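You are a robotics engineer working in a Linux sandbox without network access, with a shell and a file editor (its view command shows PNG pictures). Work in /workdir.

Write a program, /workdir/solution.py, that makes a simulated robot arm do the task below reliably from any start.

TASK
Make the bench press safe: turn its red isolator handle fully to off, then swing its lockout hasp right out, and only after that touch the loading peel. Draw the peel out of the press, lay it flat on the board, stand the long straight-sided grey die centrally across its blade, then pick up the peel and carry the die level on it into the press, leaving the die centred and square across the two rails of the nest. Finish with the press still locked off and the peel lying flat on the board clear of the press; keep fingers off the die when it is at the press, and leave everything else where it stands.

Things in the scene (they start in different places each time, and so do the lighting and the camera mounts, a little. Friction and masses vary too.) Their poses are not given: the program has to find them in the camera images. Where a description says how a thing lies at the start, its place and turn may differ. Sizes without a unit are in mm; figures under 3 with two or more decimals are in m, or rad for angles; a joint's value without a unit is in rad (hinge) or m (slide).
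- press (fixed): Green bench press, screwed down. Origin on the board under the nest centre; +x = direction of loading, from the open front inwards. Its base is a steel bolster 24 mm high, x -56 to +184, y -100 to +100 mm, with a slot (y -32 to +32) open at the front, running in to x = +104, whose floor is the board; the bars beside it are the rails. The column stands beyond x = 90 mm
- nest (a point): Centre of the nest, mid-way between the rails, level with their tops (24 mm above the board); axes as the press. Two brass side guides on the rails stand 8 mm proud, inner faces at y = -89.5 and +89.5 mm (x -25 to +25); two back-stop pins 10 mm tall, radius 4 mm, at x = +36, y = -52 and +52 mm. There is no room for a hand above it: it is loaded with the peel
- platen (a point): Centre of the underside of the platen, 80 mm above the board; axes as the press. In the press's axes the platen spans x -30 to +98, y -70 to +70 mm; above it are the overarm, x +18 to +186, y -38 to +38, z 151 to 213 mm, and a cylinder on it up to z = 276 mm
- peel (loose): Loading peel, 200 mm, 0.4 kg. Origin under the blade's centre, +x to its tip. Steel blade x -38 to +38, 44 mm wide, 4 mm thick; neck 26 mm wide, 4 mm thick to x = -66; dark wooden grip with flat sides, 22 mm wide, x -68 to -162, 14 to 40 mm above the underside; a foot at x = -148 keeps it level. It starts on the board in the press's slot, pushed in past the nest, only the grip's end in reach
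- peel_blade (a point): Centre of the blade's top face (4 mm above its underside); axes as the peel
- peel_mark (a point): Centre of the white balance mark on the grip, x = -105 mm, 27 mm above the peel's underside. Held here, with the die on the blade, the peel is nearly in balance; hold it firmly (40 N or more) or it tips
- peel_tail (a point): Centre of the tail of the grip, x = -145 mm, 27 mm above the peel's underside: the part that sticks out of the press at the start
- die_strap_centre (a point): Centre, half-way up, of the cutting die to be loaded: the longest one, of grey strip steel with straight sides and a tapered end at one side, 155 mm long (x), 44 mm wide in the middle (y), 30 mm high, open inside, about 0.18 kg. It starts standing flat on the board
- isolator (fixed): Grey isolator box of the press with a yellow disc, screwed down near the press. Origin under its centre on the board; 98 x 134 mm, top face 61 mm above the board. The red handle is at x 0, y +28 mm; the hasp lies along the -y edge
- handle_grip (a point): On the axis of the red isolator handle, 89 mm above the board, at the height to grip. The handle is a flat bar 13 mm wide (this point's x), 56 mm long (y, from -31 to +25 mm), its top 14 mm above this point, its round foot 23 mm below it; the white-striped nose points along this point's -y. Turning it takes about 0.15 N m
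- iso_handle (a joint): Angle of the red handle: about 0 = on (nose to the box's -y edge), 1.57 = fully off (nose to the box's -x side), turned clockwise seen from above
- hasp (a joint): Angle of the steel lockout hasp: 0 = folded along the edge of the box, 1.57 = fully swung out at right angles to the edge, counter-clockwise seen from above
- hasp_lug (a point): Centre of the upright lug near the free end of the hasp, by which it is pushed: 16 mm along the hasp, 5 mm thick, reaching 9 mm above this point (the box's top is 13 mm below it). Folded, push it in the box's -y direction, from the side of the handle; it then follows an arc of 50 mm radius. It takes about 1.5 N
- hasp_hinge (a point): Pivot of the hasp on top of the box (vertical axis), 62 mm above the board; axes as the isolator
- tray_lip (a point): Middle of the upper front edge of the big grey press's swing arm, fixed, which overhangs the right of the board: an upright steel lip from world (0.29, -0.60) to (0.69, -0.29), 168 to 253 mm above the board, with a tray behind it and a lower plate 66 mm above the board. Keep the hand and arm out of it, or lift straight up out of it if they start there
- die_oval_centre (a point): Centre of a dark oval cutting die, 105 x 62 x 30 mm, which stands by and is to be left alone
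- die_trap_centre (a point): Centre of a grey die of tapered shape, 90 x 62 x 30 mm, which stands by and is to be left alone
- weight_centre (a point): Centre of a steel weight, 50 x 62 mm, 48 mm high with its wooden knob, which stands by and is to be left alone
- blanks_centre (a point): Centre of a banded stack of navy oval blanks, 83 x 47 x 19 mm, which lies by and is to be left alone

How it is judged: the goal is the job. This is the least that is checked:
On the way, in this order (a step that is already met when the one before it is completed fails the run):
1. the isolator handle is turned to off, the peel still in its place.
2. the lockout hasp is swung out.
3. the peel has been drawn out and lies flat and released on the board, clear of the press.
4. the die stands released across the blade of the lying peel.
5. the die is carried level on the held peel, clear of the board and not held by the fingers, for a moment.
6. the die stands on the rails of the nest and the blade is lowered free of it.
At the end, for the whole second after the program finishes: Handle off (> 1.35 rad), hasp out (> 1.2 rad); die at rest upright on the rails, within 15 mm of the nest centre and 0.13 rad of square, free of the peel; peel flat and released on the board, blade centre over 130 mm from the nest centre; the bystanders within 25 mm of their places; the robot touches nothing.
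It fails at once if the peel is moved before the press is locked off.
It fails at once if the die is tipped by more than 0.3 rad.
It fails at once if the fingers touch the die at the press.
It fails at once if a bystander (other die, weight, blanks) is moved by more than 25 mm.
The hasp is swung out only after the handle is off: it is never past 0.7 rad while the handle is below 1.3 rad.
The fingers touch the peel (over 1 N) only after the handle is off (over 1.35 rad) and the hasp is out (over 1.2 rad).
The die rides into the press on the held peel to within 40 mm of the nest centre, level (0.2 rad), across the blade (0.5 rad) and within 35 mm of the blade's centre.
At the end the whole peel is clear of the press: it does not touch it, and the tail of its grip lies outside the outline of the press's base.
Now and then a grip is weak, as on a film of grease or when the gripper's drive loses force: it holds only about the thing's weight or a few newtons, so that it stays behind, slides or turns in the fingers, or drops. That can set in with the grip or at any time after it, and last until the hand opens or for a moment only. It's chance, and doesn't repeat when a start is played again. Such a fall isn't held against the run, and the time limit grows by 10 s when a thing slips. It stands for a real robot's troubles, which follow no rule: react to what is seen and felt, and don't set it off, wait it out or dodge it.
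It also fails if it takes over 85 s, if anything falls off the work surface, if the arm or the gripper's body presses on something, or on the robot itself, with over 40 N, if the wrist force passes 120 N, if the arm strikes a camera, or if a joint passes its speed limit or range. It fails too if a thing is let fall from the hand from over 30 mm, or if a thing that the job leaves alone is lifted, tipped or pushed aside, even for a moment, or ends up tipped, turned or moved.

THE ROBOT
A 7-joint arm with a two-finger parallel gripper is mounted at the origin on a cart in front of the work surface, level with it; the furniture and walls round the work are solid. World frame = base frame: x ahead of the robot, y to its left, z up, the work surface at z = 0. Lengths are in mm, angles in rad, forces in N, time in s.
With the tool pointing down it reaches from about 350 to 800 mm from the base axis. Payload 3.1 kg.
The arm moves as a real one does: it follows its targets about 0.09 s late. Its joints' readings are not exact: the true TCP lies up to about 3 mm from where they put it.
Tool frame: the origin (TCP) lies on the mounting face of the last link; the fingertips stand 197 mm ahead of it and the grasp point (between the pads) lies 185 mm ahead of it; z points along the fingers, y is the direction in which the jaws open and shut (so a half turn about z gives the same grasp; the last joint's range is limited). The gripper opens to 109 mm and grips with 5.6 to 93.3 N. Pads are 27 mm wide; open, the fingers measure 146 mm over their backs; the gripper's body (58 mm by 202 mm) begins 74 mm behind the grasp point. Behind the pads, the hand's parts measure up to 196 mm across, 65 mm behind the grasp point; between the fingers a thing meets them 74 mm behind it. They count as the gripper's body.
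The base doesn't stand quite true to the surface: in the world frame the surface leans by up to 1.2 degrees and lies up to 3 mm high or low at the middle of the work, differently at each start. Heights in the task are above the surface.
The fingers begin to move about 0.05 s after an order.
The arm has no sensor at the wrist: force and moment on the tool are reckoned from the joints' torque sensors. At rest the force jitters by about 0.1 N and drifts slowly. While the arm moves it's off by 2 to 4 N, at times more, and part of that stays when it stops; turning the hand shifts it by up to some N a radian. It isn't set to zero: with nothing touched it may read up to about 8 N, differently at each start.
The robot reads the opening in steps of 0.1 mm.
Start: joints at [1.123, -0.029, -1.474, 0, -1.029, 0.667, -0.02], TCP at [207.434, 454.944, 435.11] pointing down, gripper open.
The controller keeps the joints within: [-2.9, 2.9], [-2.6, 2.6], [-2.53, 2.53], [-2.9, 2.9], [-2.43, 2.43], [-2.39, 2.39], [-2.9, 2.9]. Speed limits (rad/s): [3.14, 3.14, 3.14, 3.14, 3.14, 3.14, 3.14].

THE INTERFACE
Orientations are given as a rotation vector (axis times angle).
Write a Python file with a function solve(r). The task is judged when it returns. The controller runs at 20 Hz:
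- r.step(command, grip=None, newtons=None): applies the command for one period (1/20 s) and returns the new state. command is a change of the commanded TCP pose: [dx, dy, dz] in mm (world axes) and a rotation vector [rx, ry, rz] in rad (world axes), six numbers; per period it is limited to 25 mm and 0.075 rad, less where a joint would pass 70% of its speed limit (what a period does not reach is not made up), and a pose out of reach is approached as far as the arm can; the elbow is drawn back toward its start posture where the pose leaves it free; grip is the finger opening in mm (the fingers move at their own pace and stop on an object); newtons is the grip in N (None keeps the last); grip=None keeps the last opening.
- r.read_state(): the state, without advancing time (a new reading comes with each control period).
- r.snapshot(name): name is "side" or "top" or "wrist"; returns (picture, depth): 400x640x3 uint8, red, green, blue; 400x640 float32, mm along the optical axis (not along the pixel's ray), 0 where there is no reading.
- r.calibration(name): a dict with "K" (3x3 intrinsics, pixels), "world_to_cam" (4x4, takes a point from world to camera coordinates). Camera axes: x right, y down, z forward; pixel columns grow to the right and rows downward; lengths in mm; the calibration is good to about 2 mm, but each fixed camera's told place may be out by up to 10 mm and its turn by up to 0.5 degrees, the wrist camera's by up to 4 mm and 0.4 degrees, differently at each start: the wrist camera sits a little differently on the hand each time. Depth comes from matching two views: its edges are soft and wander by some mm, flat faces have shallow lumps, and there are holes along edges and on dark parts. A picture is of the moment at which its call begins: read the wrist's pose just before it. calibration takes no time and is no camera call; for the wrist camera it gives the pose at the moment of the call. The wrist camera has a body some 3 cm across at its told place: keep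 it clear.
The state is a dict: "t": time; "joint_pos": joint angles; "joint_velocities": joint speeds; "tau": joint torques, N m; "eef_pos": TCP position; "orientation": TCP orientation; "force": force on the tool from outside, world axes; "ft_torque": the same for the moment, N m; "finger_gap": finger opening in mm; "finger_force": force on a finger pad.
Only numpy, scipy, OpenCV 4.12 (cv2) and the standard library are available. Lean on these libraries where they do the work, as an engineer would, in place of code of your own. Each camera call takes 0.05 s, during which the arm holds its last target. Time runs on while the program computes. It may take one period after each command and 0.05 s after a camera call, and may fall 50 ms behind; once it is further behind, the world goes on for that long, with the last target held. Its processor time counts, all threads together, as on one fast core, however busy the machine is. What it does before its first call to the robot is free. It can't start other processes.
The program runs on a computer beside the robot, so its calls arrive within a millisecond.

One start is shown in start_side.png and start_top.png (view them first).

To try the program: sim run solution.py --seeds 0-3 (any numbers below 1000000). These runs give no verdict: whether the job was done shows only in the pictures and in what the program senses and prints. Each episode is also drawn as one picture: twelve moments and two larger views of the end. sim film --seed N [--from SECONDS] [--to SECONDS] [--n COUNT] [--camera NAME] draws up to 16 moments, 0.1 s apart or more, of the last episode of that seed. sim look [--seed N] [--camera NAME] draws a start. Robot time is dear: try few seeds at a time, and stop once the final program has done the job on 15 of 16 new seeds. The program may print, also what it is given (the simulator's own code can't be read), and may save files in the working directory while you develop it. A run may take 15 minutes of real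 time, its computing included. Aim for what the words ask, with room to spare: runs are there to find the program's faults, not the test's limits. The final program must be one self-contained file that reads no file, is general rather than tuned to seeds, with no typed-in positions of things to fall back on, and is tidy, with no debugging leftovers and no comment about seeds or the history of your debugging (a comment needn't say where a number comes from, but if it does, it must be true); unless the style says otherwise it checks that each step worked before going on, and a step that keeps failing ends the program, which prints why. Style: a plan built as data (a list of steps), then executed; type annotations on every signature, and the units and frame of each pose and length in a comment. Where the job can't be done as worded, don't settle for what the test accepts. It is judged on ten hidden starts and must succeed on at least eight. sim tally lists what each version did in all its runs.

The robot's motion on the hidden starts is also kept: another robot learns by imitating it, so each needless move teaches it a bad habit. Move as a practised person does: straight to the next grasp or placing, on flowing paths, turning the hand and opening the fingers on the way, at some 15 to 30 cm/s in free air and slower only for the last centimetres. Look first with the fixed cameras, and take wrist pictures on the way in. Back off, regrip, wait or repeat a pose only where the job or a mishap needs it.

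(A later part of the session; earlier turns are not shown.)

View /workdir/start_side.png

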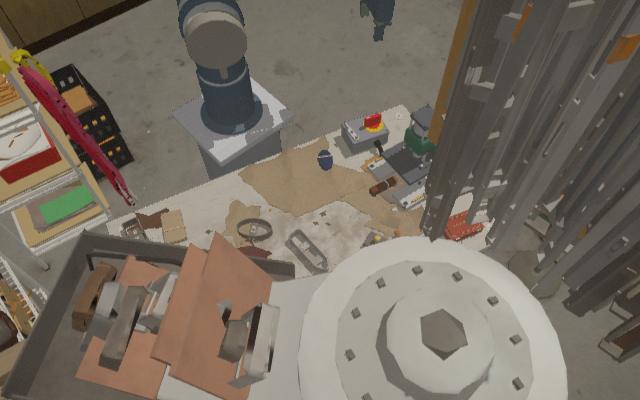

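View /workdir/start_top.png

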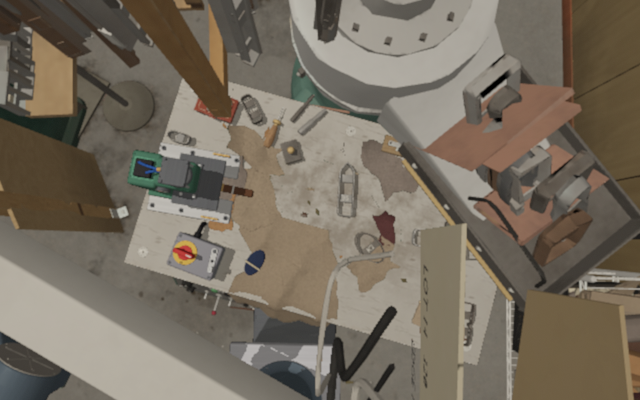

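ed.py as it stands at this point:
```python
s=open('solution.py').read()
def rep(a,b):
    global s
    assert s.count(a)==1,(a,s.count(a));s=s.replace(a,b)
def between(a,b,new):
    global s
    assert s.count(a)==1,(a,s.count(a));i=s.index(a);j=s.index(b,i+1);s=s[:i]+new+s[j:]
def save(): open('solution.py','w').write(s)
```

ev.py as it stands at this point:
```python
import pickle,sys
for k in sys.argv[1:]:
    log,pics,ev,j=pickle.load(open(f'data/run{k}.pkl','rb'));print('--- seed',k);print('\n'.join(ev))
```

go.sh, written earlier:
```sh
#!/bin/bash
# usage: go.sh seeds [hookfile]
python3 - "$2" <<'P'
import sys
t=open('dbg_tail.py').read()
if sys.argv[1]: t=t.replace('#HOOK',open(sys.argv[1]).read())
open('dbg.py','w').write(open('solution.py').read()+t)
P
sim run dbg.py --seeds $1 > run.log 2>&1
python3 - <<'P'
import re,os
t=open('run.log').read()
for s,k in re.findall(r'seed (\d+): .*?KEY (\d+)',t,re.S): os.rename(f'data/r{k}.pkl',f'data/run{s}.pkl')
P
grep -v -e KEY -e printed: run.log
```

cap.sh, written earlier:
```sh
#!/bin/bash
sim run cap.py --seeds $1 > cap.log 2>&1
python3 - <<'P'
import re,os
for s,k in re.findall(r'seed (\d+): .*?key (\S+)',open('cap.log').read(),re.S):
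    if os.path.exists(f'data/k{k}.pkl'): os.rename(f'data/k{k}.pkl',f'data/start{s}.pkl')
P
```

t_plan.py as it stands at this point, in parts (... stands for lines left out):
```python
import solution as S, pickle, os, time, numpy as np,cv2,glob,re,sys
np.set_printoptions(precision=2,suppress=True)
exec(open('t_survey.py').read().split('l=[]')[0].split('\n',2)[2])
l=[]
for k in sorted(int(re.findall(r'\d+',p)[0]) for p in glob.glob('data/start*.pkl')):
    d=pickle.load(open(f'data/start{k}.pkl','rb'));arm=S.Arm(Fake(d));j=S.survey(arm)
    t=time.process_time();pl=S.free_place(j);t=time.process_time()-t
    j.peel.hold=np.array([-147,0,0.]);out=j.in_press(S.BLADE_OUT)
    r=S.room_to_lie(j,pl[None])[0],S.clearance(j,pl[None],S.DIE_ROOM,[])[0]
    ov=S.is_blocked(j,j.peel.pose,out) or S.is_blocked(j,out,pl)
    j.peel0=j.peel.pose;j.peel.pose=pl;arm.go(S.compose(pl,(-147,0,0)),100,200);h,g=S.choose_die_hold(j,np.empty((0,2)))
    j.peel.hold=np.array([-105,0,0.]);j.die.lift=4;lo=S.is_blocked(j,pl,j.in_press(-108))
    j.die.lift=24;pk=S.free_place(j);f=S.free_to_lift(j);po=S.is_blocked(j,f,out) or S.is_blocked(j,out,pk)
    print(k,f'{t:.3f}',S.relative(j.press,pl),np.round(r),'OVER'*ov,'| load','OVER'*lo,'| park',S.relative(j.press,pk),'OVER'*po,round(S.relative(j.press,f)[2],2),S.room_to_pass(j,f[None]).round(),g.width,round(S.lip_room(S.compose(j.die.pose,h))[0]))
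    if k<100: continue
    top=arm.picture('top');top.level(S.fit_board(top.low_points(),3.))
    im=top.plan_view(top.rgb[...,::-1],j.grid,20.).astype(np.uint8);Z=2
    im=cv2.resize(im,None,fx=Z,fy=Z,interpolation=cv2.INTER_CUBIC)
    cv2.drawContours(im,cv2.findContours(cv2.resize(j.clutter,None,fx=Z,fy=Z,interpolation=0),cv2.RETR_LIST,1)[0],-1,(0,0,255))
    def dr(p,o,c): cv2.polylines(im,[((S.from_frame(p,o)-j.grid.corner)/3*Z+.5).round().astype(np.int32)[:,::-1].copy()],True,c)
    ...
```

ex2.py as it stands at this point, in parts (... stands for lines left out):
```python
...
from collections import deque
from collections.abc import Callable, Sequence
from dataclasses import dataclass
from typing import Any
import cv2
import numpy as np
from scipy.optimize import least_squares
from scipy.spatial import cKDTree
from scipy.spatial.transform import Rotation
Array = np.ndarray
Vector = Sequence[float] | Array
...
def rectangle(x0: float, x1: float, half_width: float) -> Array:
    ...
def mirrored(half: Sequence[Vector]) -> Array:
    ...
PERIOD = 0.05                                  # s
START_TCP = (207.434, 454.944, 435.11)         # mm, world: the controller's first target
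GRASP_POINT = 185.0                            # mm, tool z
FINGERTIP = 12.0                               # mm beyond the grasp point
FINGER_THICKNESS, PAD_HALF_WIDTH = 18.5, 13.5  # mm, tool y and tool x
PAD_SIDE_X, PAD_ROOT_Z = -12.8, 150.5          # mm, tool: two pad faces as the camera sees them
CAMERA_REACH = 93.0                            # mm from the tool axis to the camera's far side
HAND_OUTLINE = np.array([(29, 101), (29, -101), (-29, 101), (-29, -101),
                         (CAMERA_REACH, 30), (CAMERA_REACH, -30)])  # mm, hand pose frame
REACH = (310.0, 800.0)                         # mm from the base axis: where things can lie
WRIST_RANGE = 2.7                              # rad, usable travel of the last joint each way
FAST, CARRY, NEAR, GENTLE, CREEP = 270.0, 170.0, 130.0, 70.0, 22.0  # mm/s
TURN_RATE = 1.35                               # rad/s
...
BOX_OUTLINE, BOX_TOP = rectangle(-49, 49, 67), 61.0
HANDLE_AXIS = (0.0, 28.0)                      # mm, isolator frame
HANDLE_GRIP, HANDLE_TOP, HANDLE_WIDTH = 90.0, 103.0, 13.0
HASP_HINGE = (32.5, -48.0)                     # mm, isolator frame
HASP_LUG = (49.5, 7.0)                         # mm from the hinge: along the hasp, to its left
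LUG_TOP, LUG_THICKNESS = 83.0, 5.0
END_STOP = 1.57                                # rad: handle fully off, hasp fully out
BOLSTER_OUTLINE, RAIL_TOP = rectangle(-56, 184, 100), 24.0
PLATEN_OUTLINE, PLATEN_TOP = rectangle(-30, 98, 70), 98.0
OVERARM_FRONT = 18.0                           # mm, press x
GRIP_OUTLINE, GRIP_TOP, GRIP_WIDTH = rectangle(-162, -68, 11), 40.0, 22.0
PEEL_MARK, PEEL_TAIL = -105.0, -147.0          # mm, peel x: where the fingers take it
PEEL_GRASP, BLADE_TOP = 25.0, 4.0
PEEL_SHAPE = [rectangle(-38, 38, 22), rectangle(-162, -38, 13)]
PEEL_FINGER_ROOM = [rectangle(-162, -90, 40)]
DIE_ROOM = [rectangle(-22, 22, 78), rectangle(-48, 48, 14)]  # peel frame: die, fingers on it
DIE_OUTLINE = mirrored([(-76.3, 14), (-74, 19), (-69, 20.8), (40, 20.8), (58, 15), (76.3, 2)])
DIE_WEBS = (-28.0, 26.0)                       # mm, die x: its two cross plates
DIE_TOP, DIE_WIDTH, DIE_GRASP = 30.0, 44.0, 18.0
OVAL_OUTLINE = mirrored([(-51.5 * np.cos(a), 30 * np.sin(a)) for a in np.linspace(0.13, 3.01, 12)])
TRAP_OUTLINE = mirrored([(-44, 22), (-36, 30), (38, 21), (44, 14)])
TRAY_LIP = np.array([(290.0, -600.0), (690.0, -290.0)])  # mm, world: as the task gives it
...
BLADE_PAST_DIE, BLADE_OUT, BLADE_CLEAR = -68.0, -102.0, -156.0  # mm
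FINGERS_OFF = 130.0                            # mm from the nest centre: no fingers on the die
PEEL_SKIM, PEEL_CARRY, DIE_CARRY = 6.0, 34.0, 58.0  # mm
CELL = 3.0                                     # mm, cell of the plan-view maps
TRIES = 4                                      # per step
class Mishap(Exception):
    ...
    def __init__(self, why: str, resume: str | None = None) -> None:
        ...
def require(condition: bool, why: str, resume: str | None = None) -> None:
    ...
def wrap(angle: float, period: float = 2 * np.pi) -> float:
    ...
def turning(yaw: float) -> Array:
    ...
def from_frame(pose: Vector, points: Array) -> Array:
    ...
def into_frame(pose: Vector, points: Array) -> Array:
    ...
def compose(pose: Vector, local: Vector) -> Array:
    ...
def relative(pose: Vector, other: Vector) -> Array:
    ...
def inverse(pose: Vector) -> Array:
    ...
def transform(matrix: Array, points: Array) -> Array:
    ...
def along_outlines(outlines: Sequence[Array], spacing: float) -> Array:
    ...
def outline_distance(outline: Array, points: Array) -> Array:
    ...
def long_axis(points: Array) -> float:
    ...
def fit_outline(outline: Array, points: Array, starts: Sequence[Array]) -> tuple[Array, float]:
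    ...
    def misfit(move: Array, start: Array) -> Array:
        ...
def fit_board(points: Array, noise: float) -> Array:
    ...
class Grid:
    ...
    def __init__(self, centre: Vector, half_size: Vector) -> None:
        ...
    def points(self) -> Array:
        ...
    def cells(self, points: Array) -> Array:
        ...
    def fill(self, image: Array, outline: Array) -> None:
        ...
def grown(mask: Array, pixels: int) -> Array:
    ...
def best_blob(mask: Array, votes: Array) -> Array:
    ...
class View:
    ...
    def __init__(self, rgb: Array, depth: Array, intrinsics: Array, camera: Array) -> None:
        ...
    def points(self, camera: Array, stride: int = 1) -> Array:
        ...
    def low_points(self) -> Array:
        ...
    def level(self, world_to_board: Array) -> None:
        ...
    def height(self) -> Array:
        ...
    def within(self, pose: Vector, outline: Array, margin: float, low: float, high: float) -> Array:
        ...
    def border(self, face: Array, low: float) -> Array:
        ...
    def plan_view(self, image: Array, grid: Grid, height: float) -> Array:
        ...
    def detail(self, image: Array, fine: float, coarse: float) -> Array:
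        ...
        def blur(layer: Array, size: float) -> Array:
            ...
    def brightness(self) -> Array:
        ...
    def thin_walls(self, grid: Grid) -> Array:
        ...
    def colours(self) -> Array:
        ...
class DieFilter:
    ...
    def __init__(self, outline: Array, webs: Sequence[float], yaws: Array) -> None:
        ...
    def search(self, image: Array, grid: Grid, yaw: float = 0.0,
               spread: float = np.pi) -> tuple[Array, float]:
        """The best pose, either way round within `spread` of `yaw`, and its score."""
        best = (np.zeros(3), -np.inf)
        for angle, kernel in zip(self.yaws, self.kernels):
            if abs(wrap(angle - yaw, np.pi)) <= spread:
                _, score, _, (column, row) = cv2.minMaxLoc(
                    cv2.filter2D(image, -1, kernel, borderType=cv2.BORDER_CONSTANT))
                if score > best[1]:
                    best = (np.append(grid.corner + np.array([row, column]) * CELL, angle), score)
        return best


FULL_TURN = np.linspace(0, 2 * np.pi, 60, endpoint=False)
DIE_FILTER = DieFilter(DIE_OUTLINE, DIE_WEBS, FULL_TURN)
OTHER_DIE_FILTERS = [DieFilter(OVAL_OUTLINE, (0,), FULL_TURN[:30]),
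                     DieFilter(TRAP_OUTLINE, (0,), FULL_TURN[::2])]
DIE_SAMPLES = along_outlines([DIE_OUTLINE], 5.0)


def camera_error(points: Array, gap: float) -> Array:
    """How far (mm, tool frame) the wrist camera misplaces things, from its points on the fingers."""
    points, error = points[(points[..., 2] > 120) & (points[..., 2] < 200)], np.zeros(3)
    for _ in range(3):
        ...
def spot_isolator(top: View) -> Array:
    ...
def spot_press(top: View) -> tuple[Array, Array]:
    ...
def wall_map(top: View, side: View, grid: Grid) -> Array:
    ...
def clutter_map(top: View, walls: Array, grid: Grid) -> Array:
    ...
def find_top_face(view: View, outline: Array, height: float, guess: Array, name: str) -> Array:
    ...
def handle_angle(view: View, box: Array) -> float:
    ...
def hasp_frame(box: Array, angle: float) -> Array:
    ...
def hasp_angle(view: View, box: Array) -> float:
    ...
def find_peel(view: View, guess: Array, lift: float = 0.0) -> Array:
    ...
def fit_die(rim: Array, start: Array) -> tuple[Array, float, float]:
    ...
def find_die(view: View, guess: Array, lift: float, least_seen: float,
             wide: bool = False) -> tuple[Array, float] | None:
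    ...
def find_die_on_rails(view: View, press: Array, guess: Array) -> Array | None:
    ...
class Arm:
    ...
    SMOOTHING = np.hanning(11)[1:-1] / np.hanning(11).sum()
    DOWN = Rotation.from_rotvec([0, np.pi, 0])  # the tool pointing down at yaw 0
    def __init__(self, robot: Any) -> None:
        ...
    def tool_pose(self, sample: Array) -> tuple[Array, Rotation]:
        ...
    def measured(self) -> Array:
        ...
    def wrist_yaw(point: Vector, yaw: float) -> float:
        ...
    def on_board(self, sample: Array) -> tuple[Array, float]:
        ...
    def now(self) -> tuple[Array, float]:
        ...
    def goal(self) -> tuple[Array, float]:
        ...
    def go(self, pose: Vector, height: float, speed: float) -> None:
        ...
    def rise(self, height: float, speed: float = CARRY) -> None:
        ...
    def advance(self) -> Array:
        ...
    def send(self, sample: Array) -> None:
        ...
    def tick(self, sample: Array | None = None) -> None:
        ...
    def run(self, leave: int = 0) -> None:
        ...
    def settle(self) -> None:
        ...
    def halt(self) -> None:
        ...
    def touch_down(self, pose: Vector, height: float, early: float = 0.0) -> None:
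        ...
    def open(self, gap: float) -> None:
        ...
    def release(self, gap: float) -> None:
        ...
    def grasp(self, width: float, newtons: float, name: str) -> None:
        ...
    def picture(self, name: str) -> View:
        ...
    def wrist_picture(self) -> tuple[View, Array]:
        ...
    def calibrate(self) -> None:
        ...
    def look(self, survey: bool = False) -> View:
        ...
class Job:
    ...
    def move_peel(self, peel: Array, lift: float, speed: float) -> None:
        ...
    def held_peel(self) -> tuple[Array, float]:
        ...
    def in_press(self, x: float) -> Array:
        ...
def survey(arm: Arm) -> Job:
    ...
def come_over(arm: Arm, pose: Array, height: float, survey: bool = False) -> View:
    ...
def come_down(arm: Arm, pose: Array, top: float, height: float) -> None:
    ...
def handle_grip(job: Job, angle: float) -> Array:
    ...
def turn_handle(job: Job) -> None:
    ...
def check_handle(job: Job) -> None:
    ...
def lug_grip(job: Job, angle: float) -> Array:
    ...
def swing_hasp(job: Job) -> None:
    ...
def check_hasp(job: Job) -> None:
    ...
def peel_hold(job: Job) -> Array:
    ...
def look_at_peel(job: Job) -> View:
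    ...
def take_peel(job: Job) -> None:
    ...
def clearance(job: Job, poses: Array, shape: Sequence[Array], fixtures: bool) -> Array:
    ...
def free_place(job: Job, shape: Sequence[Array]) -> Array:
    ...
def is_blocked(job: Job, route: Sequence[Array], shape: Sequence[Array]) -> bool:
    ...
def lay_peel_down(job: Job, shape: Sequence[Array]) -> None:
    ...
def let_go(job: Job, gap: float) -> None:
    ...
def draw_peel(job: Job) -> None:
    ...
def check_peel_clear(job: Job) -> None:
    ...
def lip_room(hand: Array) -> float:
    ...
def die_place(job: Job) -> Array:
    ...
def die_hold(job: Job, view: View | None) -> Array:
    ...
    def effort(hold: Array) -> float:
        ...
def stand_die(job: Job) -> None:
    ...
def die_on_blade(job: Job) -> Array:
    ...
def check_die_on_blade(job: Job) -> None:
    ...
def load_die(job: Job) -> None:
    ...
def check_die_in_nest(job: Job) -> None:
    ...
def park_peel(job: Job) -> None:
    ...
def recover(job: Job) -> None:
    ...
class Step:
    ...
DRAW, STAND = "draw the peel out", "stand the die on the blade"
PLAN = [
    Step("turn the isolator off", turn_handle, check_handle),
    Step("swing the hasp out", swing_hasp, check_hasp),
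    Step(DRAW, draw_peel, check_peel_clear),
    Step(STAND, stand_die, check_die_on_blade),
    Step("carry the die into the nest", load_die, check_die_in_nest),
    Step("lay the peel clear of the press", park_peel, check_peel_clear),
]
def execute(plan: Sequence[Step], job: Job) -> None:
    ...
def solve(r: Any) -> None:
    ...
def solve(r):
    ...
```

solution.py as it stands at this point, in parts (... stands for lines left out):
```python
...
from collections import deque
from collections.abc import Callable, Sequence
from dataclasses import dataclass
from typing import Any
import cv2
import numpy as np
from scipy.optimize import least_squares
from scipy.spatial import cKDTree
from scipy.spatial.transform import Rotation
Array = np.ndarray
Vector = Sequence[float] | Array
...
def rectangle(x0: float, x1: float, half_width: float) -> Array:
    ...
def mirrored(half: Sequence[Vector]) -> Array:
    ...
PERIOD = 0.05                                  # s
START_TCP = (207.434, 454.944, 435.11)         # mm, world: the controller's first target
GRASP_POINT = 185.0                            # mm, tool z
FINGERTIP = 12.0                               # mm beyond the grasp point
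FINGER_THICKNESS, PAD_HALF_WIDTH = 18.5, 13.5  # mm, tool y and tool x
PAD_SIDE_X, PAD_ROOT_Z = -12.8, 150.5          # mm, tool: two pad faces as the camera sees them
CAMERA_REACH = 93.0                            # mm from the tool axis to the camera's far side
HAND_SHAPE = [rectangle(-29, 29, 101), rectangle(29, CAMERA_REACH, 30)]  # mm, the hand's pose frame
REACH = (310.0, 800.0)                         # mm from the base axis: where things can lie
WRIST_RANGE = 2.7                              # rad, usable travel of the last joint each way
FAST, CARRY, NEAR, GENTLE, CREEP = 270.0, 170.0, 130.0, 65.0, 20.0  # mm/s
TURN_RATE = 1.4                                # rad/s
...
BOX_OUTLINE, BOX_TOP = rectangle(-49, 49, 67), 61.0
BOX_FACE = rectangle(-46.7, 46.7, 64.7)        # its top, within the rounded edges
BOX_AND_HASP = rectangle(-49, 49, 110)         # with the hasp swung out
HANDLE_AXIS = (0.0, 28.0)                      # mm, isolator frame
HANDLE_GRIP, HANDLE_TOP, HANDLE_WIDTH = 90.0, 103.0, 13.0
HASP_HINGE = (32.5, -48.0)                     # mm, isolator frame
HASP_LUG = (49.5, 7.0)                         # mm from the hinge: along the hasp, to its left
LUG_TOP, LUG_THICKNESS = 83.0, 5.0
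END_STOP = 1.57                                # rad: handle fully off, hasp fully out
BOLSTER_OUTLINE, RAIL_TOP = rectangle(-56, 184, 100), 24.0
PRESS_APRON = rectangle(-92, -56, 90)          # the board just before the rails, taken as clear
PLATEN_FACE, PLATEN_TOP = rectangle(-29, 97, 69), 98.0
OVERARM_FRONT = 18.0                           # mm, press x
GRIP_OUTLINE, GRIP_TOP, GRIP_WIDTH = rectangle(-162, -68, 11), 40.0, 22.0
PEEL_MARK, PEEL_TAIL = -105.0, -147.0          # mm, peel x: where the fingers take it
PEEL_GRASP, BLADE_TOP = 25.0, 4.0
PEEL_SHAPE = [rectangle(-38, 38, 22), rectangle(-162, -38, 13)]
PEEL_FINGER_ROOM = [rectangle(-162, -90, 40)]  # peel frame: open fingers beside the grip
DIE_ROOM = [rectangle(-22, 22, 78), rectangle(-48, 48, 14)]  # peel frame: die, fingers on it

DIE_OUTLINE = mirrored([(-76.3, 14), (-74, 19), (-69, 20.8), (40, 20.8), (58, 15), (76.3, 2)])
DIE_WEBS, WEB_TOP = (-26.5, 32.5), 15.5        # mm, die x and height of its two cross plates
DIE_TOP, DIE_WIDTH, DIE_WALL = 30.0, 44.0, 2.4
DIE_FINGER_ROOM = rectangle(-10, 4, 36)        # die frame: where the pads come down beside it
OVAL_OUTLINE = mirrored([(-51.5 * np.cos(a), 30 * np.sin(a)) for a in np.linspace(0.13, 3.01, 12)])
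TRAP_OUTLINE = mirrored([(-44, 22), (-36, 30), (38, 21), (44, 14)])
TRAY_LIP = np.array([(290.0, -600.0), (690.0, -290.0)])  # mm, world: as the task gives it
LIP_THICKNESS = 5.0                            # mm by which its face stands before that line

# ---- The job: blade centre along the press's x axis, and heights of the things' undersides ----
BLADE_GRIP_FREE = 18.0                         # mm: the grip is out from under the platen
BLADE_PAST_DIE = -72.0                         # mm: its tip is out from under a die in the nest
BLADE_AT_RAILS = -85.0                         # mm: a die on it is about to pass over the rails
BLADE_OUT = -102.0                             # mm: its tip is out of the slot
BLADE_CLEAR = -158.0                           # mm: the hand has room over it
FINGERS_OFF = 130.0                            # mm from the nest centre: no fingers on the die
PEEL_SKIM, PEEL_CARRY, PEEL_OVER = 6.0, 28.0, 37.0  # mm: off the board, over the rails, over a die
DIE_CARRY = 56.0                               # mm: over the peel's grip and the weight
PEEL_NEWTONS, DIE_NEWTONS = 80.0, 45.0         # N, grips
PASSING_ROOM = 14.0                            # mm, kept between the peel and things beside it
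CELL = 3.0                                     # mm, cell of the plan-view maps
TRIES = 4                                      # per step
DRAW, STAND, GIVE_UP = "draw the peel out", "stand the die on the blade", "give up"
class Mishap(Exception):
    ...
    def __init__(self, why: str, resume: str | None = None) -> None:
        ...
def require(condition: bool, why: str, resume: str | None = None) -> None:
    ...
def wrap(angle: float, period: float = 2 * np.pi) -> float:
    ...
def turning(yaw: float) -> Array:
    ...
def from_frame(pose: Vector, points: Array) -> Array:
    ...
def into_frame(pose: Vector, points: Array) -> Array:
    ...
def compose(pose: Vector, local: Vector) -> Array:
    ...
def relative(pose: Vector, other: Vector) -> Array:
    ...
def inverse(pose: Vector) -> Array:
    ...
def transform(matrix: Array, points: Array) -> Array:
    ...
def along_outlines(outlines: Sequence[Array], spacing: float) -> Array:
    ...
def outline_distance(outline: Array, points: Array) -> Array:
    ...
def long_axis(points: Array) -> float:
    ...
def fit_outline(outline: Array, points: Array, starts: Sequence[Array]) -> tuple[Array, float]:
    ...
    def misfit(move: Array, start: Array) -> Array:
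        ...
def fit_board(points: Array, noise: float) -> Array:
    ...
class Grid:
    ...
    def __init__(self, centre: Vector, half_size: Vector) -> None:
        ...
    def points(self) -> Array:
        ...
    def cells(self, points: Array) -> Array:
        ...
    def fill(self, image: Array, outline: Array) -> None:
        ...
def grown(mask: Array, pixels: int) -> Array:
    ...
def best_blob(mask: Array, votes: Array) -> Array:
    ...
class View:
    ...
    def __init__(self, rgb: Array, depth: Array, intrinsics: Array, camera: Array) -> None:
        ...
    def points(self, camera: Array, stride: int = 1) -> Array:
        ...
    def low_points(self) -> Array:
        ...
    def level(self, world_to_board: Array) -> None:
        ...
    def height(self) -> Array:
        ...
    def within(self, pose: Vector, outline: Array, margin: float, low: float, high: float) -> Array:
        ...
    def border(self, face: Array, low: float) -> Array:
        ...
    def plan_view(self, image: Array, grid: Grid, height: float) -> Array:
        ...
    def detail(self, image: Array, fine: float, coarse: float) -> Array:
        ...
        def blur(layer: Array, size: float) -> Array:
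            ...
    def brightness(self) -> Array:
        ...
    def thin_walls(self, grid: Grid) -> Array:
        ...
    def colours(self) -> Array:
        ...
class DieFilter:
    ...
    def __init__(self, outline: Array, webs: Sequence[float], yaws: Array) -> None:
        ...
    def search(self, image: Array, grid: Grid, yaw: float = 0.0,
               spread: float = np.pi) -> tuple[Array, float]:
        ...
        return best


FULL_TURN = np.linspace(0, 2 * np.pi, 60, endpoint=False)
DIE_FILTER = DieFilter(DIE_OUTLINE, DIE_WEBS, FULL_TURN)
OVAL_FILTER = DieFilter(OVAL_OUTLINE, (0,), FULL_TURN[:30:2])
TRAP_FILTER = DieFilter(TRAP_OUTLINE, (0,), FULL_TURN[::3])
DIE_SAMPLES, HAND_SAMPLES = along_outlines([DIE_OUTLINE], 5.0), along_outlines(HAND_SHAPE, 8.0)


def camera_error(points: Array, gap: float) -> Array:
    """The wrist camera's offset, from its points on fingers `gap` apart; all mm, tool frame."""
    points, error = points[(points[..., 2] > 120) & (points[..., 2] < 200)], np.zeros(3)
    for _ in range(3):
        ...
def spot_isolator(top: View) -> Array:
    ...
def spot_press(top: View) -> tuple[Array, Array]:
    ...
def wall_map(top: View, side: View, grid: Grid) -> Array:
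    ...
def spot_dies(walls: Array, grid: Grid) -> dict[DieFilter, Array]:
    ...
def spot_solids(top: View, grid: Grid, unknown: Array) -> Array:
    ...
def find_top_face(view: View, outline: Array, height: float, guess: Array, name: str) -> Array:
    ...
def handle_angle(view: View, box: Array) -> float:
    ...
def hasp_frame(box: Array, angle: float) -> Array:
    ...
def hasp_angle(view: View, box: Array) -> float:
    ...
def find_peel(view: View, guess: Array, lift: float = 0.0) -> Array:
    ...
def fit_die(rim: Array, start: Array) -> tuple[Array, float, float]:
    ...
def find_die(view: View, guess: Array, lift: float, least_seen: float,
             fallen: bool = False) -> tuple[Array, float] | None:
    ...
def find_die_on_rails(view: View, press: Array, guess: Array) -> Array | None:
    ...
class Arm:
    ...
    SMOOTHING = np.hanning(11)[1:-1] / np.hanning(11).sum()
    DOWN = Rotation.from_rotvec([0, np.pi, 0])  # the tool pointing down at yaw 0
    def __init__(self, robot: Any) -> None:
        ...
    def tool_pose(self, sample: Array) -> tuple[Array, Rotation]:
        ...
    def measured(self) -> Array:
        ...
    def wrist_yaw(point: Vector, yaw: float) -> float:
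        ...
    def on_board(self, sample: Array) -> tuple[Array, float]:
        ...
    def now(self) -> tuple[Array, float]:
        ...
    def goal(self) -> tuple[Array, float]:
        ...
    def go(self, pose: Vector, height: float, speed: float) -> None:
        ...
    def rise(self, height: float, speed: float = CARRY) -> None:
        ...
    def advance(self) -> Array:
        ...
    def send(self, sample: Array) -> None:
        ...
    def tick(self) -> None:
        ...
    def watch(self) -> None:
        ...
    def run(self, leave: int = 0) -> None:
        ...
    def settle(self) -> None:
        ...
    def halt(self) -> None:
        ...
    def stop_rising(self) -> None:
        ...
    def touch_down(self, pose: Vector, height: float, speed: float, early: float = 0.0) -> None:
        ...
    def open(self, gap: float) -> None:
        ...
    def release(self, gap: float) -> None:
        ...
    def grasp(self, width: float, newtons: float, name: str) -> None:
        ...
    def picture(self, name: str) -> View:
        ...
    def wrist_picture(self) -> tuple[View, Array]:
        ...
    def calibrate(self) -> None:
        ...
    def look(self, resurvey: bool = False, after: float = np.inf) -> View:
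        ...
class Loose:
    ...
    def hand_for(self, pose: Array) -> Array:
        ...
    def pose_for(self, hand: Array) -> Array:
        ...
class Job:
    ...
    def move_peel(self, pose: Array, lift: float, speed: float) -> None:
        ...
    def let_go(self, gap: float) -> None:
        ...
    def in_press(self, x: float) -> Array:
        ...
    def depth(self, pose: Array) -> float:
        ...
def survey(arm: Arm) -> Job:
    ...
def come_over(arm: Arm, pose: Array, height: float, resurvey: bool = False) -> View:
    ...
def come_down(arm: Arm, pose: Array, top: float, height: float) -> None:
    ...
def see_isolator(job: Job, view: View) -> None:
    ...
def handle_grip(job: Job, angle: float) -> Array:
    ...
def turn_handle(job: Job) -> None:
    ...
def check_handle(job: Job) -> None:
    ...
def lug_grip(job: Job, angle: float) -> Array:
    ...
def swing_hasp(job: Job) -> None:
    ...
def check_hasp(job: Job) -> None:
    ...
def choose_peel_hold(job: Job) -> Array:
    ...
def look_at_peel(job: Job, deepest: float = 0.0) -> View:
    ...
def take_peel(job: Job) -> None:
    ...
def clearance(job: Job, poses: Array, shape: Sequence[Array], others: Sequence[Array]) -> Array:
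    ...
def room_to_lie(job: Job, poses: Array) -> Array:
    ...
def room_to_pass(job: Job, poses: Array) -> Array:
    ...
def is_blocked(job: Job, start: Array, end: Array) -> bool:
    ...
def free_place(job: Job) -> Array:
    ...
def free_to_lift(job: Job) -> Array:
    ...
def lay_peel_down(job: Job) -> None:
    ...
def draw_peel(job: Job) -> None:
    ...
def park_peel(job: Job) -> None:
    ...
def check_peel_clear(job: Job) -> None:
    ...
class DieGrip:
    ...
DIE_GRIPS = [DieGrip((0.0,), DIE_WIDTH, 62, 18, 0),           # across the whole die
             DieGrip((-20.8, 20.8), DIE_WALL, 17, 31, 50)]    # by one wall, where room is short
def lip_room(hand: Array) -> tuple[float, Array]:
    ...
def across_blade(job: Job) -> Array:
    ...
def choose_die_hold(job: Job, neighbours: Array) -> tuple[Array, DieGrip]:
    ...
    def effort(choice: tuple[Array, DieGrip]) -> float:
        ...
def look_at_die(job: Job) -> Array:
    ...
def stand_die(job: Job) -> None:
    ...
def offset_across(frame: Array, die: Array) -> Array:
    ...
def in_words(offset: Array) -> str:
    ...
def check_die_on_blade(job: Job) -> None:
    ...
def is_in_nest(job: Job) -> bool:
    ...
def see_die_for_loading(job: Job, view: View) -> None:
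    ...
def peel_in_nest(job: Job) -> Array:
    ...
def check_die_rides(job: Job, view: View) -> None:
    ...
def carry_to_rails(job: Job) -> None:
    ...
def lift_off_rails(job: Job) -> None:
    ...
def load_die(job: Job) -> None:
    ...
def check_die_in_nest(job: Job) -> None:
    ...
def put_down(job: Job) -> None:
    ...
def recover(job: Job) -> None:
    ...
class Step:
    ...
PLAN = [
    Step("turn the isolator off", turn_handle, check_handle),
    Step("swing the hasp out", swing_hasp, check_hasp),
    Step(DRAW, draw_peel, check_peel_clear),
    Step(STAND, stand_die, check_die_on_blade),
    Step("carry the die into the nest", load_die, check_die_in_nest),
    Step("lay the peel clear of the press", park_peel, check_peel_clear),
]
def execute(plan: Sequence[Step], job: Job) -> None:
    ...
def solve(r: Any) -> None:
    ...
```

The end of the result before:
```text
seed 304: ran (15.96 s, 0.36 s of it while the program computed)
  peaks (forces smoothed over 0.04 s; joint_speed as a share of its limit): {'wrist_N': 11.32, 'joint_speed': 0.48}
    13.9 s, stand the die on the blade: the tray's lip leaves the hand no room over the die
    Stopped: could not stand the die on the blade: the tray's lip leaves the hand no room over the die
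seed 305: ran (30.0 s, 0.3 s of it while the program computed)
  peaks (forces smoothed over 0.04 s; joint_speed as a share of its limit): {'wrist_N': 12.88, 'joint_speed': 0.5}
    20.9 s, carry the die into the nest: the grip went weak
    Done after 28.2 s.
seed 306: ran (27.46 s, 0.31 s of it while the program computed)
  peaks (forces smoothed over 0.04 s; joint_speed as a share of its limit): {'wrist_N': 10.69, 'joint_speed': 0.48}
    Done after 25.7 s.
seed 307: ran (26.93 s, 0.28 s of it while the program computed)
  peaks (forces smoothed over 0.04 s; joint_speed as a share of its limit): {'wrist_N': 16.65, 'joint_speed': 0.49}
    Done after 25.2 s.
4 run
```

```bash
cd /workdir && ./cap.sh 304 && python3 t_plan.py | tail -1; cat > t_lip.py <<'E'
import solution as S, pickle, numpy as np,glob,re
np.set_printoptions(precision=2,suppress=True)
exec(open('t_survey.py').read().split('l=[]')[0].split('\n',2)[2])
x,y=S.TRAY_LIP[1]-S.TRAY_LIP[0];lip=np.array([*S.TRAY_LIP[0],np.arctan2(y,x)]);o=[]
for k in sorted(int(re.findall(r'\d+',p)[0]) for p in glob.glob('data/start*.pkl')):
    d=pickle.load(open(f'data/start{k}.pkl','rb'));arm=S.Arm(Fake(d));j=S.survey(arm)
    o.append((S.relative(lip,j.die.pose),k,j.die.pose))
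print(np.hypot(x,y),lip)
for r,k,p in sorted(o,key=lambda a:a[0][1])[:14]: print(k,r,p)
E
python3 t_lip.py; ls pics | grep _304; cat ex2.py | tail -40
```

```text
304 0.013 [-158.    0.    0.] [45. 31.]  | load  | park [-158.    0.    0.]  0.0 [69.] 2.4 -2
506.06323715519983 [ 290.   -600.      0.66]
304 [539.52  79.08   2.8 ] [ 668.   -207.      3.46]
210 [526.59  96.69   2.8 ] [ 647.   -201.      3.46]
231 [558.43  98.58   2.27] [ 671.   -180.      2.93]
16 [500.27 101.9   -2.75] [ 623.   -213.      4.19]
240 [513.67 114.29   2.48] [ 626.   -195.      3.14]
0 [435.78 121.53  -0.87] [ 560.   -237.      6.07]
7 [402.87 128.05   1.75] [ 530.   -252.      2.41]
4 [548.11 129.35  -0.76] [ 644.   -162.      6.18]
9 [554.16 132.26  -0.03] [ 647.   -156.      0.63]
233 [444.96 133.38  -1.71] [ 560.   -222.      5.24]
222 [247.62 138.3   -2.96] [ 401.   -339.      3.98]
214 [563.88 139.9    2.59] [ 650.   -144.      3.25]
244 [297.59 148.91  -0.35] [ 434.   -300.      0.31]
237 [526.24 150.1   -0.87] [ 614.   -159.      6.07]
film_118_304.png
def execute(plan: Sequence[Step], job: Job) -> None:
    """Do the steps in order; after a mishap try again, until one step has failed TRIES times."""
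    names, failures, index = [step.name for step in plan], [0] * len(plan), 0
    while index < len(plan):
        step = plan[index]
        try:
            job.arm.force_limit = 25
            step.act(job)
            step.check(job)
            index += 1
        except Mishap as mishap:
            print(f"{job.arm.state['t']:.1f} s, {step.name}: {mishap}")
            recover(job)
            failures[index] += 1
            require(failures[index] < TRIES, f"could not {step.name}: {mishap}")
            index = names.index(mishap.resume or step.name)


def solve(r: Any) -> None:
    arm = Arm(r)
    try:
        execute(PLAN, survey(arm))
        print(f"Done after {arm.state['t']:.1f} s.")
    except Mishap as mishap:
        print(f"Stopped: {mishap}")
    arm.holding, arm.force_limit = None, np.inf
    arm.settle()

def solve(r):
    arm=Arm(r);arm.calibrate()
    d=TRAY_LIP[1]-TRAY_LIP[0];fr=np.array([*TRAY_LIP[0],np.arctan2(d[1],d[0])])
    arm.go((420,100,0.6),200,FAST)
    for along,z in ((400,50),(400,110),(270,50),(490,50)):
        arm.force_limit=20
        arm.go(compose(fr,(along,150,0)),max(z,90),FAST);arm.go(compose(fr,(along,128,0)),z,NEAR);arm.settle();arm.settle()
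        arm.rest_force=arm.state['force'].copy();arm.force_limit=8
        try:
            arm.go(compose(fr,(along,85,0)),z,12);arm.settle();print(along,z,'free')
        except Mishap as e: print(along,z,e,relative(fr,np.r_[arm.measured()[[0,1,3]]]).round(1),(arm.state['force']-arm.rest_force).round(1))
        arm.force_limit=30;arm.go(compose(fr,(along,140,0)),z,NEAR);arm.run()
```

View /workdir/pics/film_118_304.png

```bash
cd /workdir && md5sum solution.py && sed -n '/^# ---- The die ----/,/^def offset_across/p' solution.py; sim tally | tail -4; ls data | grep -v -e start -e run; ls *.py
```

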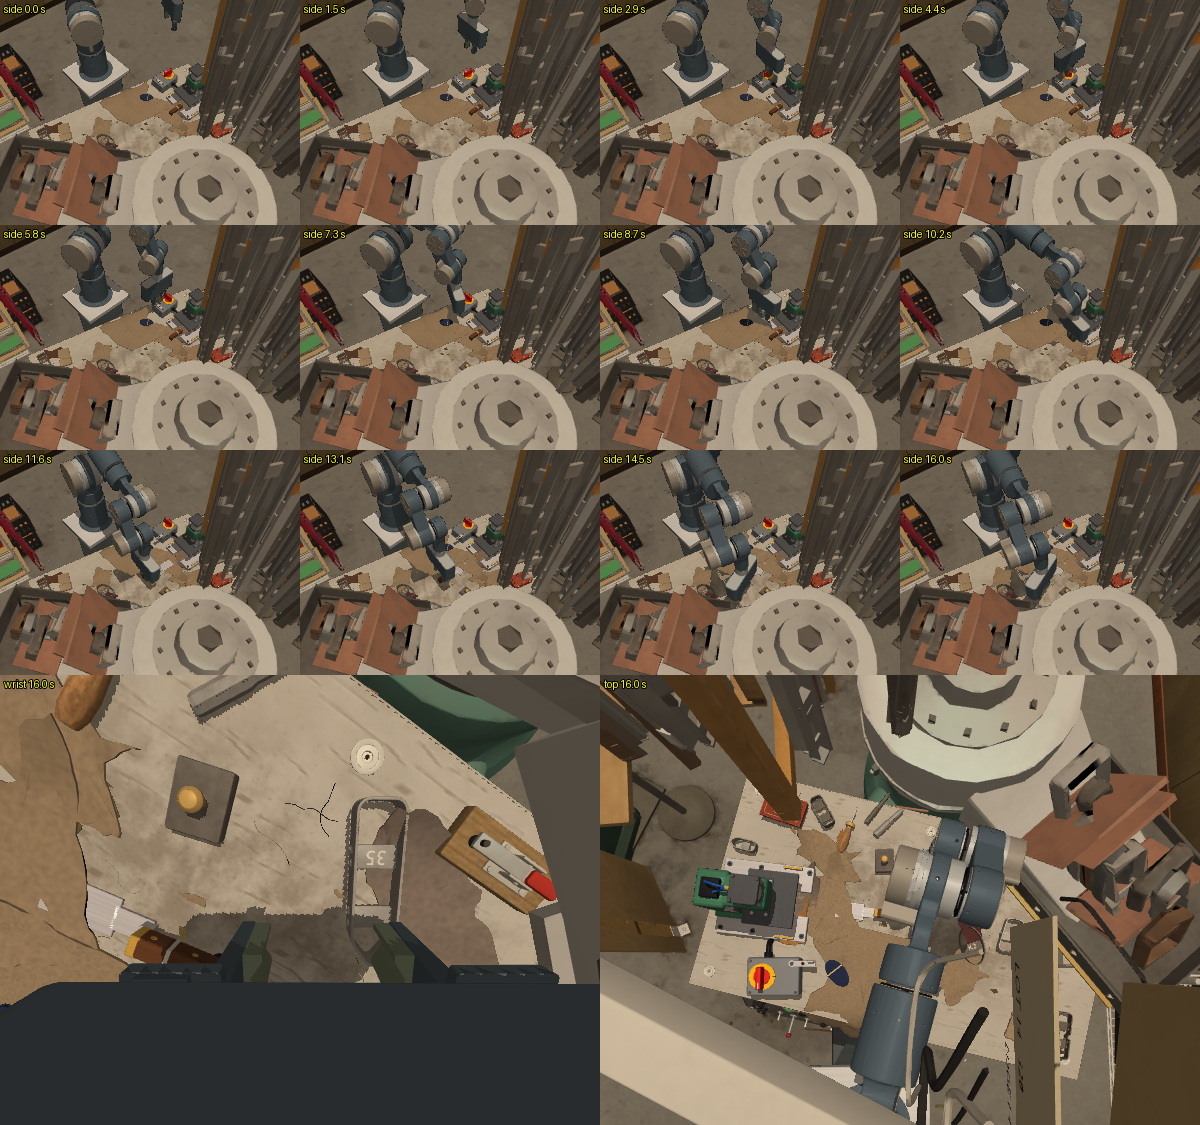

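```text
74c7bea755793ba99bf9f2936830e3bb  solution.py
# ---- The die ----

@dataclass(frozen=True)
class DieGrip:
    """A way to take the die."""
    sides: tuple[float, ...]  # mm, die y at which the hand may stand
    width: float              # mm between the pads
    opening: float            # mm, before and after
    height: float             # mm from the die's underside up to the grasp point
    effort: float             # how much less it is liked


DIE_GRIPS = [DieGrip((0.0,), DIE_WIDTH, 62, 18, 0),           # across the whole die
             DieGrip((-20.8, 20.8), DIE_WALL, 17, 31, 50)]    # by one wall, where room is short


def lip_room(hand: Array) -> tuple[float, Array]:
    """Room (mm) between the hand at a pose and the tray's lip, and the way (board) away from it."""
    x, y = TRAY_LIP[1] - TRAY_LIP[0]
    lip = (*TRAY_LIP[0], np.arctan2(y, x))
    along, before = into_frame(lip, from_frame(hand, HAND_SAMPLES)).T
    past_end = np.maximum(along - np.hypot(x, y) - 10, 0)
    room = np.where(past_end > 0, np.hypot(past_end, np.maximum(before, 0)), before)
    return float(room.min()) - LIP_THICKNESS, turning(lip[2])[:, 1]


def across_blade(job: Job) -> Array:
    """The hand's pose over the middle of the blade, jaws along the peel, the wrist least turned."""
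    hands = [compose(job.peel.pose, (0, 0, turn)) for turn in (-np.pi / 2, np.pi / 2)]
    return min(hands, key=lambda hand: abs(wrap(hand[2] - np.arctan2(hand[1], hand[0]))))


def choose_die_hold(job: Job, neighbours: Array) -> tuple[Array, DieGrip]:
    """Where (die frame) and how to take the die: near its middle, with room and little turning.

    `neighbours` are points (mm, die frame) on the things beside it.
    """
    arm, place = job.arm, across_blade(job)
    yaws = arm.goal()[0][2], arm.wrist_yaw(place, place[2])

    def effort(choice: tuple[Array, DieGrip]) -> float:
        hold, grip = choice
        hand = compose(job.die.pose, hold)
        yaw = arm.wrist_yaw(hand, hand[2])
        strained = abs(yaw - np.arctan2(hand[1], hand[0])) > WRIST_RANGE
        reach = (PAD_HALF_WIDTH + 4, grip.opening / 2 + FINGER_THICKNESS + 2)
        crowding = min(np.sum((abs(neighbours - hold[:2]) < reach).all(1)), 40)
        return (grip.effort + abs(hold[0] + 3) + 30 * sum(abs(yaw - other) for other in yaws)
                + 1000 * strained + 3 * crowding + 12 * max(0.0, 9 - lip_room(hand)[0]))

    return min(((np.array([x, y, turn]), grip) for grip in DIE_GRIPS for y in grip.sides
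                for x in range(-21, 16, 6) for turn in (0, np.pi)), key=effort)


def look_at_die(job: Job) -> Array:
    """Come over the die and find it. Returns points (mm, die frame) on the things beside it."""
    arm, die = job.arm, job.die
    hand = compose(die.pose, choose_die_hold(job, np.empty((0, 2)))[0])
    room, away = lip_room(hand)
    hand[:2] += away * max(0.0, 22 - room)
    arm.open(DIE_GRIPS[0].opening)
    view = come_over(arm, hand, 112)
    found = (find_die(view, die.pose, die.lift, 0.55)
             or find_die(view, die.pose, 0, 0.55, fallen=True))
    if found is None:  # a wider view, from higher up
        hand[:2] += away * max(0.0, 40 - room)
        arm.go(hand, 180, FAST)
        arm.settle()
        view = arm.look()
        found = find_die(view, die.pose, 0, 0.45, fallen=True)
    require(found is not None, "the wrist camera does not show the die standing upright")
    die.pose = found[0]
    if found[1] > BLADE_TOP + 4:  # it leans on something
        die.lift = found[1]
    around = view.within(die.pose, DIE_OUTLINE, 40, die.lift + 19, 80)
    points = into_frame(die.pose, view.xyz[around][:, :2])
    return points[abs(points[:, 1]) > DIE_WIDTH / 2 + 8]


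def stand_die(job: Job) -> None:
    """Take the die and stand it across the middle of the blade."""
    arm, die = job.arm, job.die
    hold, grip = choose_die_hold(job, look_at_die(job))
    require(np.linalg.norm(die.pose[:2] - job.press[:2]) > FINGERS_OFF,
            "the die is at the press, where fingers may not touch it", GIVE_UP)
    hand = compose(die.pose, hold)
    require(lip_room(hand)[0] > 0, "the tray's lip leaves the hand no room over the die", GIVE_UP)
    arm.open(grip.opening)
    if abs(wrap(hand[2] - arm.goal()[0][2])) > 0.4:
        arm.go(hand, arm.goal()[1], FAST)
    come_down(arm, hand, die.lift + DIE_TOP + 4, die.lift + grip.height)
    arm.grasp(grip.width, DIE_NEWTONS, "die")

    die.hold, job.refuge, die.lift = hold, (hand, die.lift + grip.height), 0.0
    arm.least_grip = DIE_NEWTONS / 2
    arm.go(hand, grip.height + DIE_CARRY, CARRY)
    arm.run()
    arm.least_grip = 0.0  # from here on, the blade is as near as the way back
    target = die.hand_for(compose(across_blade(job), (0, 0, hold[2])))
    arm.go(target, grip.height + DIE_CARRY, 0.85 * FAST)
    arm.go(target, grip.height + DIE_CARRY - 26, 0.8 * NEAR)
    view = arm.look()
    job.refuge = (target, grip.height + BLADE_TOP)
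    hand, height = arm.now()
    found = find_die(view, die.pose_for(hand), height - grip.height, 0.25)
    sag = 12.0 if found is None else height - grip.height - found[1]  # mm it has slid down
    arm.touch_down(*job.refuge, 0.8 * NEAR, early=max(sag - 3, 0))
    die.lift = BLADE_TOP
    job.let_go(grip.opening)


def offset_across(frame: Array, die: Array) -> Array:
version 11, dbg.py: 4 runs, on seeds 2,5,10,18; peak wrist force 21 N, highest fall 18 mm, largest shift of a thing to be left alone 0 mm
version 12, solution.py: 12 runs, on seeds 100-111; peak wrist force 14 N, highest fall 0 mm, largest shift of a thing to be left alone 0 mm
version 13, dbg.py: 4 runs, on seeds 109,202,205,210; peak wrist force 17 N, highest fall 0 mm, largest shift of a thing to be left alone 0 mm
version 14, solution.py as it stands: 8 runs, on seeds 300-307; peak wrist force 17 N, highest fall 0 mm, largest shift of a thing to be left alone 0 mm
ex1.pkl
ex2.pkl
cap.py
dbg.py
dbg_tail.py
e20.py
e21.py
e22.py
e23.py
e24.py
e25.py
ed.py
ev.py
ex1.py
ex2.py
hook.py
ld.py
mf.py
mf2.py
mkhook.py
pl.py
pv.py
rp.py
solution.py
t_dist.py
t_lip.py
t_navy.py
t_peel.py
t_plan.py
t_reg.py
t_route.py
t_route2.py
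t_survey.py
t_wr.py
tr.py
v11.py
v12.py
```

```bash
cd /workdir && cat > t_lip2.py <<'E'
import solution as S, pickle, numpy as np,glob,re,cv2
np.set_printoptions(precision=2,suppress=True,linewidth=200)
exec(open('t_survey.py').read().split('l=[]')[0].split('\n',2)[2])
x,y=S.TRAY_LIP[1]-S.TRAY_LIP[0];lip=np.array([*S.TRAY_LIP[0],np.arctan2(y,x)]);P=[];cl=[]
sd=S.spot_dies
def f(*a):
    v=sd(*a);P.extend([v[k][:2] for k in (S.DIE_FILTER,S.OVAL_FILTER) if k in v]);return v
S.spot_dies=f
for k in sorted(int(re.findall(r'\d+',p)[0]) for p in glob.glob('data/start*.pkl')):
    d=pickle.load(open(f'data/start{k}.pkl','rb'));arm=S.Arm(Fake(d));j=S.survey(arm)
    if k<12:
        for n in('top','side'):
            v=arm.picture(n);cl.append(v.points(v.camera).reshape(-1,3))
P=np.array(P);np.save('data/diepos.npy',P);print(P.min(0),P.max(0));q=S.into_frame(lip,P);print(q[np.argsort(q[:,1])[:16]].round())
C=np.vstack(cl);C=C[np.isfinite(C).all(1)];L=S.into_frame(lip,C[:,:2]);ims=[]
for lo,hi in((55,150),(150,270),(270,500)):
    m=(C[:,2]>lo)&(C[:,2]<hi);H=np.histogram2d(-L[m,1],L[m,0],bins=(150,150),range=((-250,200),(350,800)))[0]
    im=cv2.cvtColor(cv2.resize((255-np.clip(H*30,0,255)).astype(np.uint8),None,fx=4,fy=4,interpolation=0),cv2.COLOR_GRAY2BGR)
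    px=lambda a,b:(int((a-350)/3*4),int((250-b)/3*4))
    cv2.line(im,px(350,0),px(506,0),(0,0,255))
    for a in range(400,800,50): cv2.putText(im,str(a),px(a,230),0,.4,(255,0,0));cv2.line(im,px(a,225),px(a,215),(255,0,0))
    for a,b in q: cv2.circle(im,px(a,b),2,(0,160,0),-1)
    cv2.putText(im,f'z {lo}-{hi}',(5,590),0,.6,(255,0,0));ims.append(im)
cv2.imwrite('a.png',np.hstack(ims))
E
python3 t_lip2.py
```

View /workdir/a.png

```text
[ 317. -339.] [713. -66.]
[[540.  79.]
 [527.  97.]
 [558.  99.]
 [500. 102.]
 [348. 106.]
 [514. 114.]
 [627. 118.]
 [436. 122.]
 [356. 126.]
 [403. 128.]
 [514. 129.]
 [548. 129.]
 [554. 132.]
 [445. 133.]
 [554. 136.]
 [248. 138.]]
```

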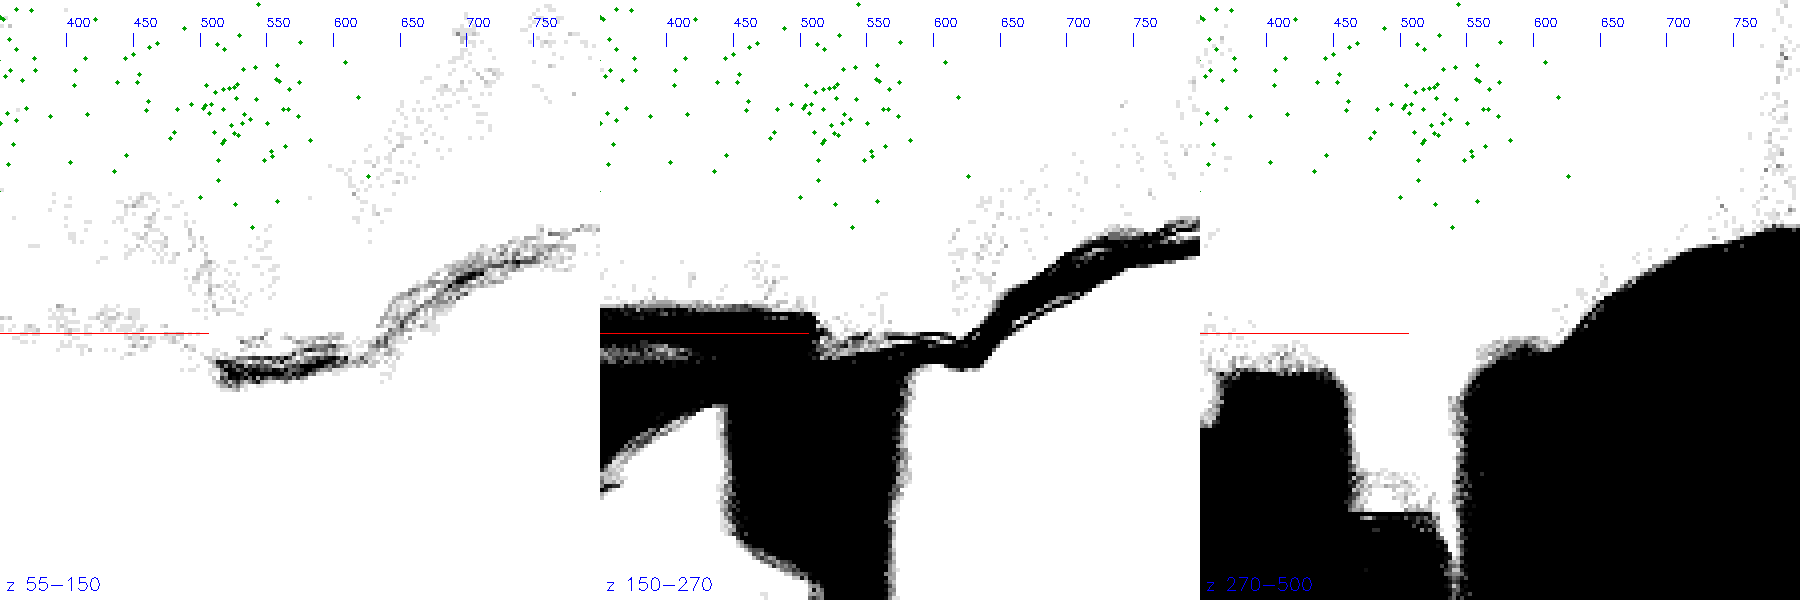

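```bash
cd /workdir && cp solution.py v14.py && cat > e26.py <<'E'
from ed import *
between('def lip_room(','def across_blade(','''def lip_room(hand: Array) -> tuple[float, Array]:
    """Room (mm) between the hand at a pose and the tray's lip, and the way (board) away from it.

    The swing arm goes on in line with the lip, so the line is taken to have no end.
    """
    x, y = TRAY_LIP[1] - TRAY_LIP[0]
    away = turning(np.arctan2(y, x))[:, 1]
    room = (from_frame(hand, np.vstack(HAND_SHAPE)) - TRAY_LIP[0]) @ away
    return float(room.min()) - LIP_THICKNESS, away


''')
rep("DIE_SAMPLES, HAND_SAMPLES = along_outlines([DIE_OUTLINE], 5.0), along_outlines(HAND_SHAPE, 8.0)","DIE_SAMPLES = along_outlines([DIE_OUTLINE], 5.0)")
rep("for x in range(-21, 16, 6) for turn","for x in DIE_HOLDS for turn")
rep('''DIE_FINGER_ROOM = ''','''DIE_HOLDS = range(-51, 22, 6)                  # mm, die x: where the pads lie on straight walls
DIE_FINGER_ROOM = ''')
rep("    hand = compose(die.pose, choose_die_hold(job, np.empty((0, 2)))[0])\n","    hand = compose(die.pose, (0, 0, choose_die_hold(job, np.empty((0, 2)))[0][2]))\n")
save()
E
python3 e26.py; python3 -m pyflakes solution.py; sed -i 's/,g.width,round/,h[:2],g.width,round/' t_plan.py; python3 t_plan.py | grep -v -e '\[-3.  0.\] 44' | awk '{print $1,$(NF-4),$(NF-3),$(NF-2),$(NF-1),$NF}'; ./go.sh 304,231 && python3 ev.py 304 231 | awk '/^---/||/stand_die/{p=1} /load_die/{p=0} p&&!/handle|hasp|top_face|peel/||/^---/||/rails/'
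```

```text
16 [61.] [-45. 0.] 44.0 9
210 [ 9. -20.8] 2.4 9
231 [67.] [9. 0.] 44.0 10
304 [ 21. -20.8] 2.4 -4
seed 304: ran (15.99 s, 0.34 s of it while the program computed)
  peaks (forces smoothed over 0.04 s; joint_speed as a share of its limit): {'wrist_N': 10.96, 'joint_speed': 0.5}
    13.8 s, stand the die on the blade: the tray's lip leaves the hand no room over the die
    Stopped: could not stand the die on the blade: the tray's lip leaves the hand no room over the die
seed 231: ran (27.57 s, 0.23 s of it while the program computed)
  peaks (forces smoothed over 0.04 s; joint_speed as a share of its limit): {'wrist_N': 11.0, 'joint_speed': 0.49}
    Done after 25.7 s.
seed 231 drawn, picture: /workdir/pics/film_121_231.png
seed 304 drawn, picture: /workdir/pics/film_121_304.png
2 run
--- seed 304
survey ([390.4 247.4 0.061], [581.2 227.6 1.528], [582.9 267.9 1.528], [665.0 -207.0 3.456], [-2.931 1.390 1.853])
10.09 free_place [560.1 49.4 1.437] | [-158.0 -0.000 0.000]
10.09 is_blocked False
10.09 is_blocked False
12.74 == stand_die
12.74 choose_die_hold ([21.0 -20.8 3.142], w2.4) | -8.347
13.84 fit_die ([668.1 -219.0 3.447], -0.175, 0.831)
13.84 choose_die_hold ([21.0 -20.8 3.142], w2.4) | -13.475
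--- seed 231
survey ([411.1 267.4 0.117], [604.2 223.5 1.519], [606.9 275.9 1.519], [671.0 -180.0 2.827], [-1.095 -0.258 -1.311])
10.07 free_place [568.4 70.5 1.523] | [-158.0 15.0 0.000]
10.07 is_blocked False
10.07 is_blocked False
12.72 == stand_die
12.72 choose_die_hold ([-3.000 0.000 3.142], w44.0) | 11.602
14.38 fit_die ([659.1 -175.0 2.882], -1.199, 1.000)
14.38 choose_die_hold ([-3.000 0.000 3.142], w44.0) | 10.295
17.23 fit_die ([577.6 52.2 3.073], 59.498, 0.558)
18.23 == check_die_on_blade
18.57 fit_die ([570.7 70.4 3.096], 5.564, 0.688)
18.57 offset_across [0.698 -1.935 0.002]
20.02 find_die_on_rails None | None
23.88 find_die_on_rails [587.4 226.9 3.104] | [-0.798 3.463 1.581]
```

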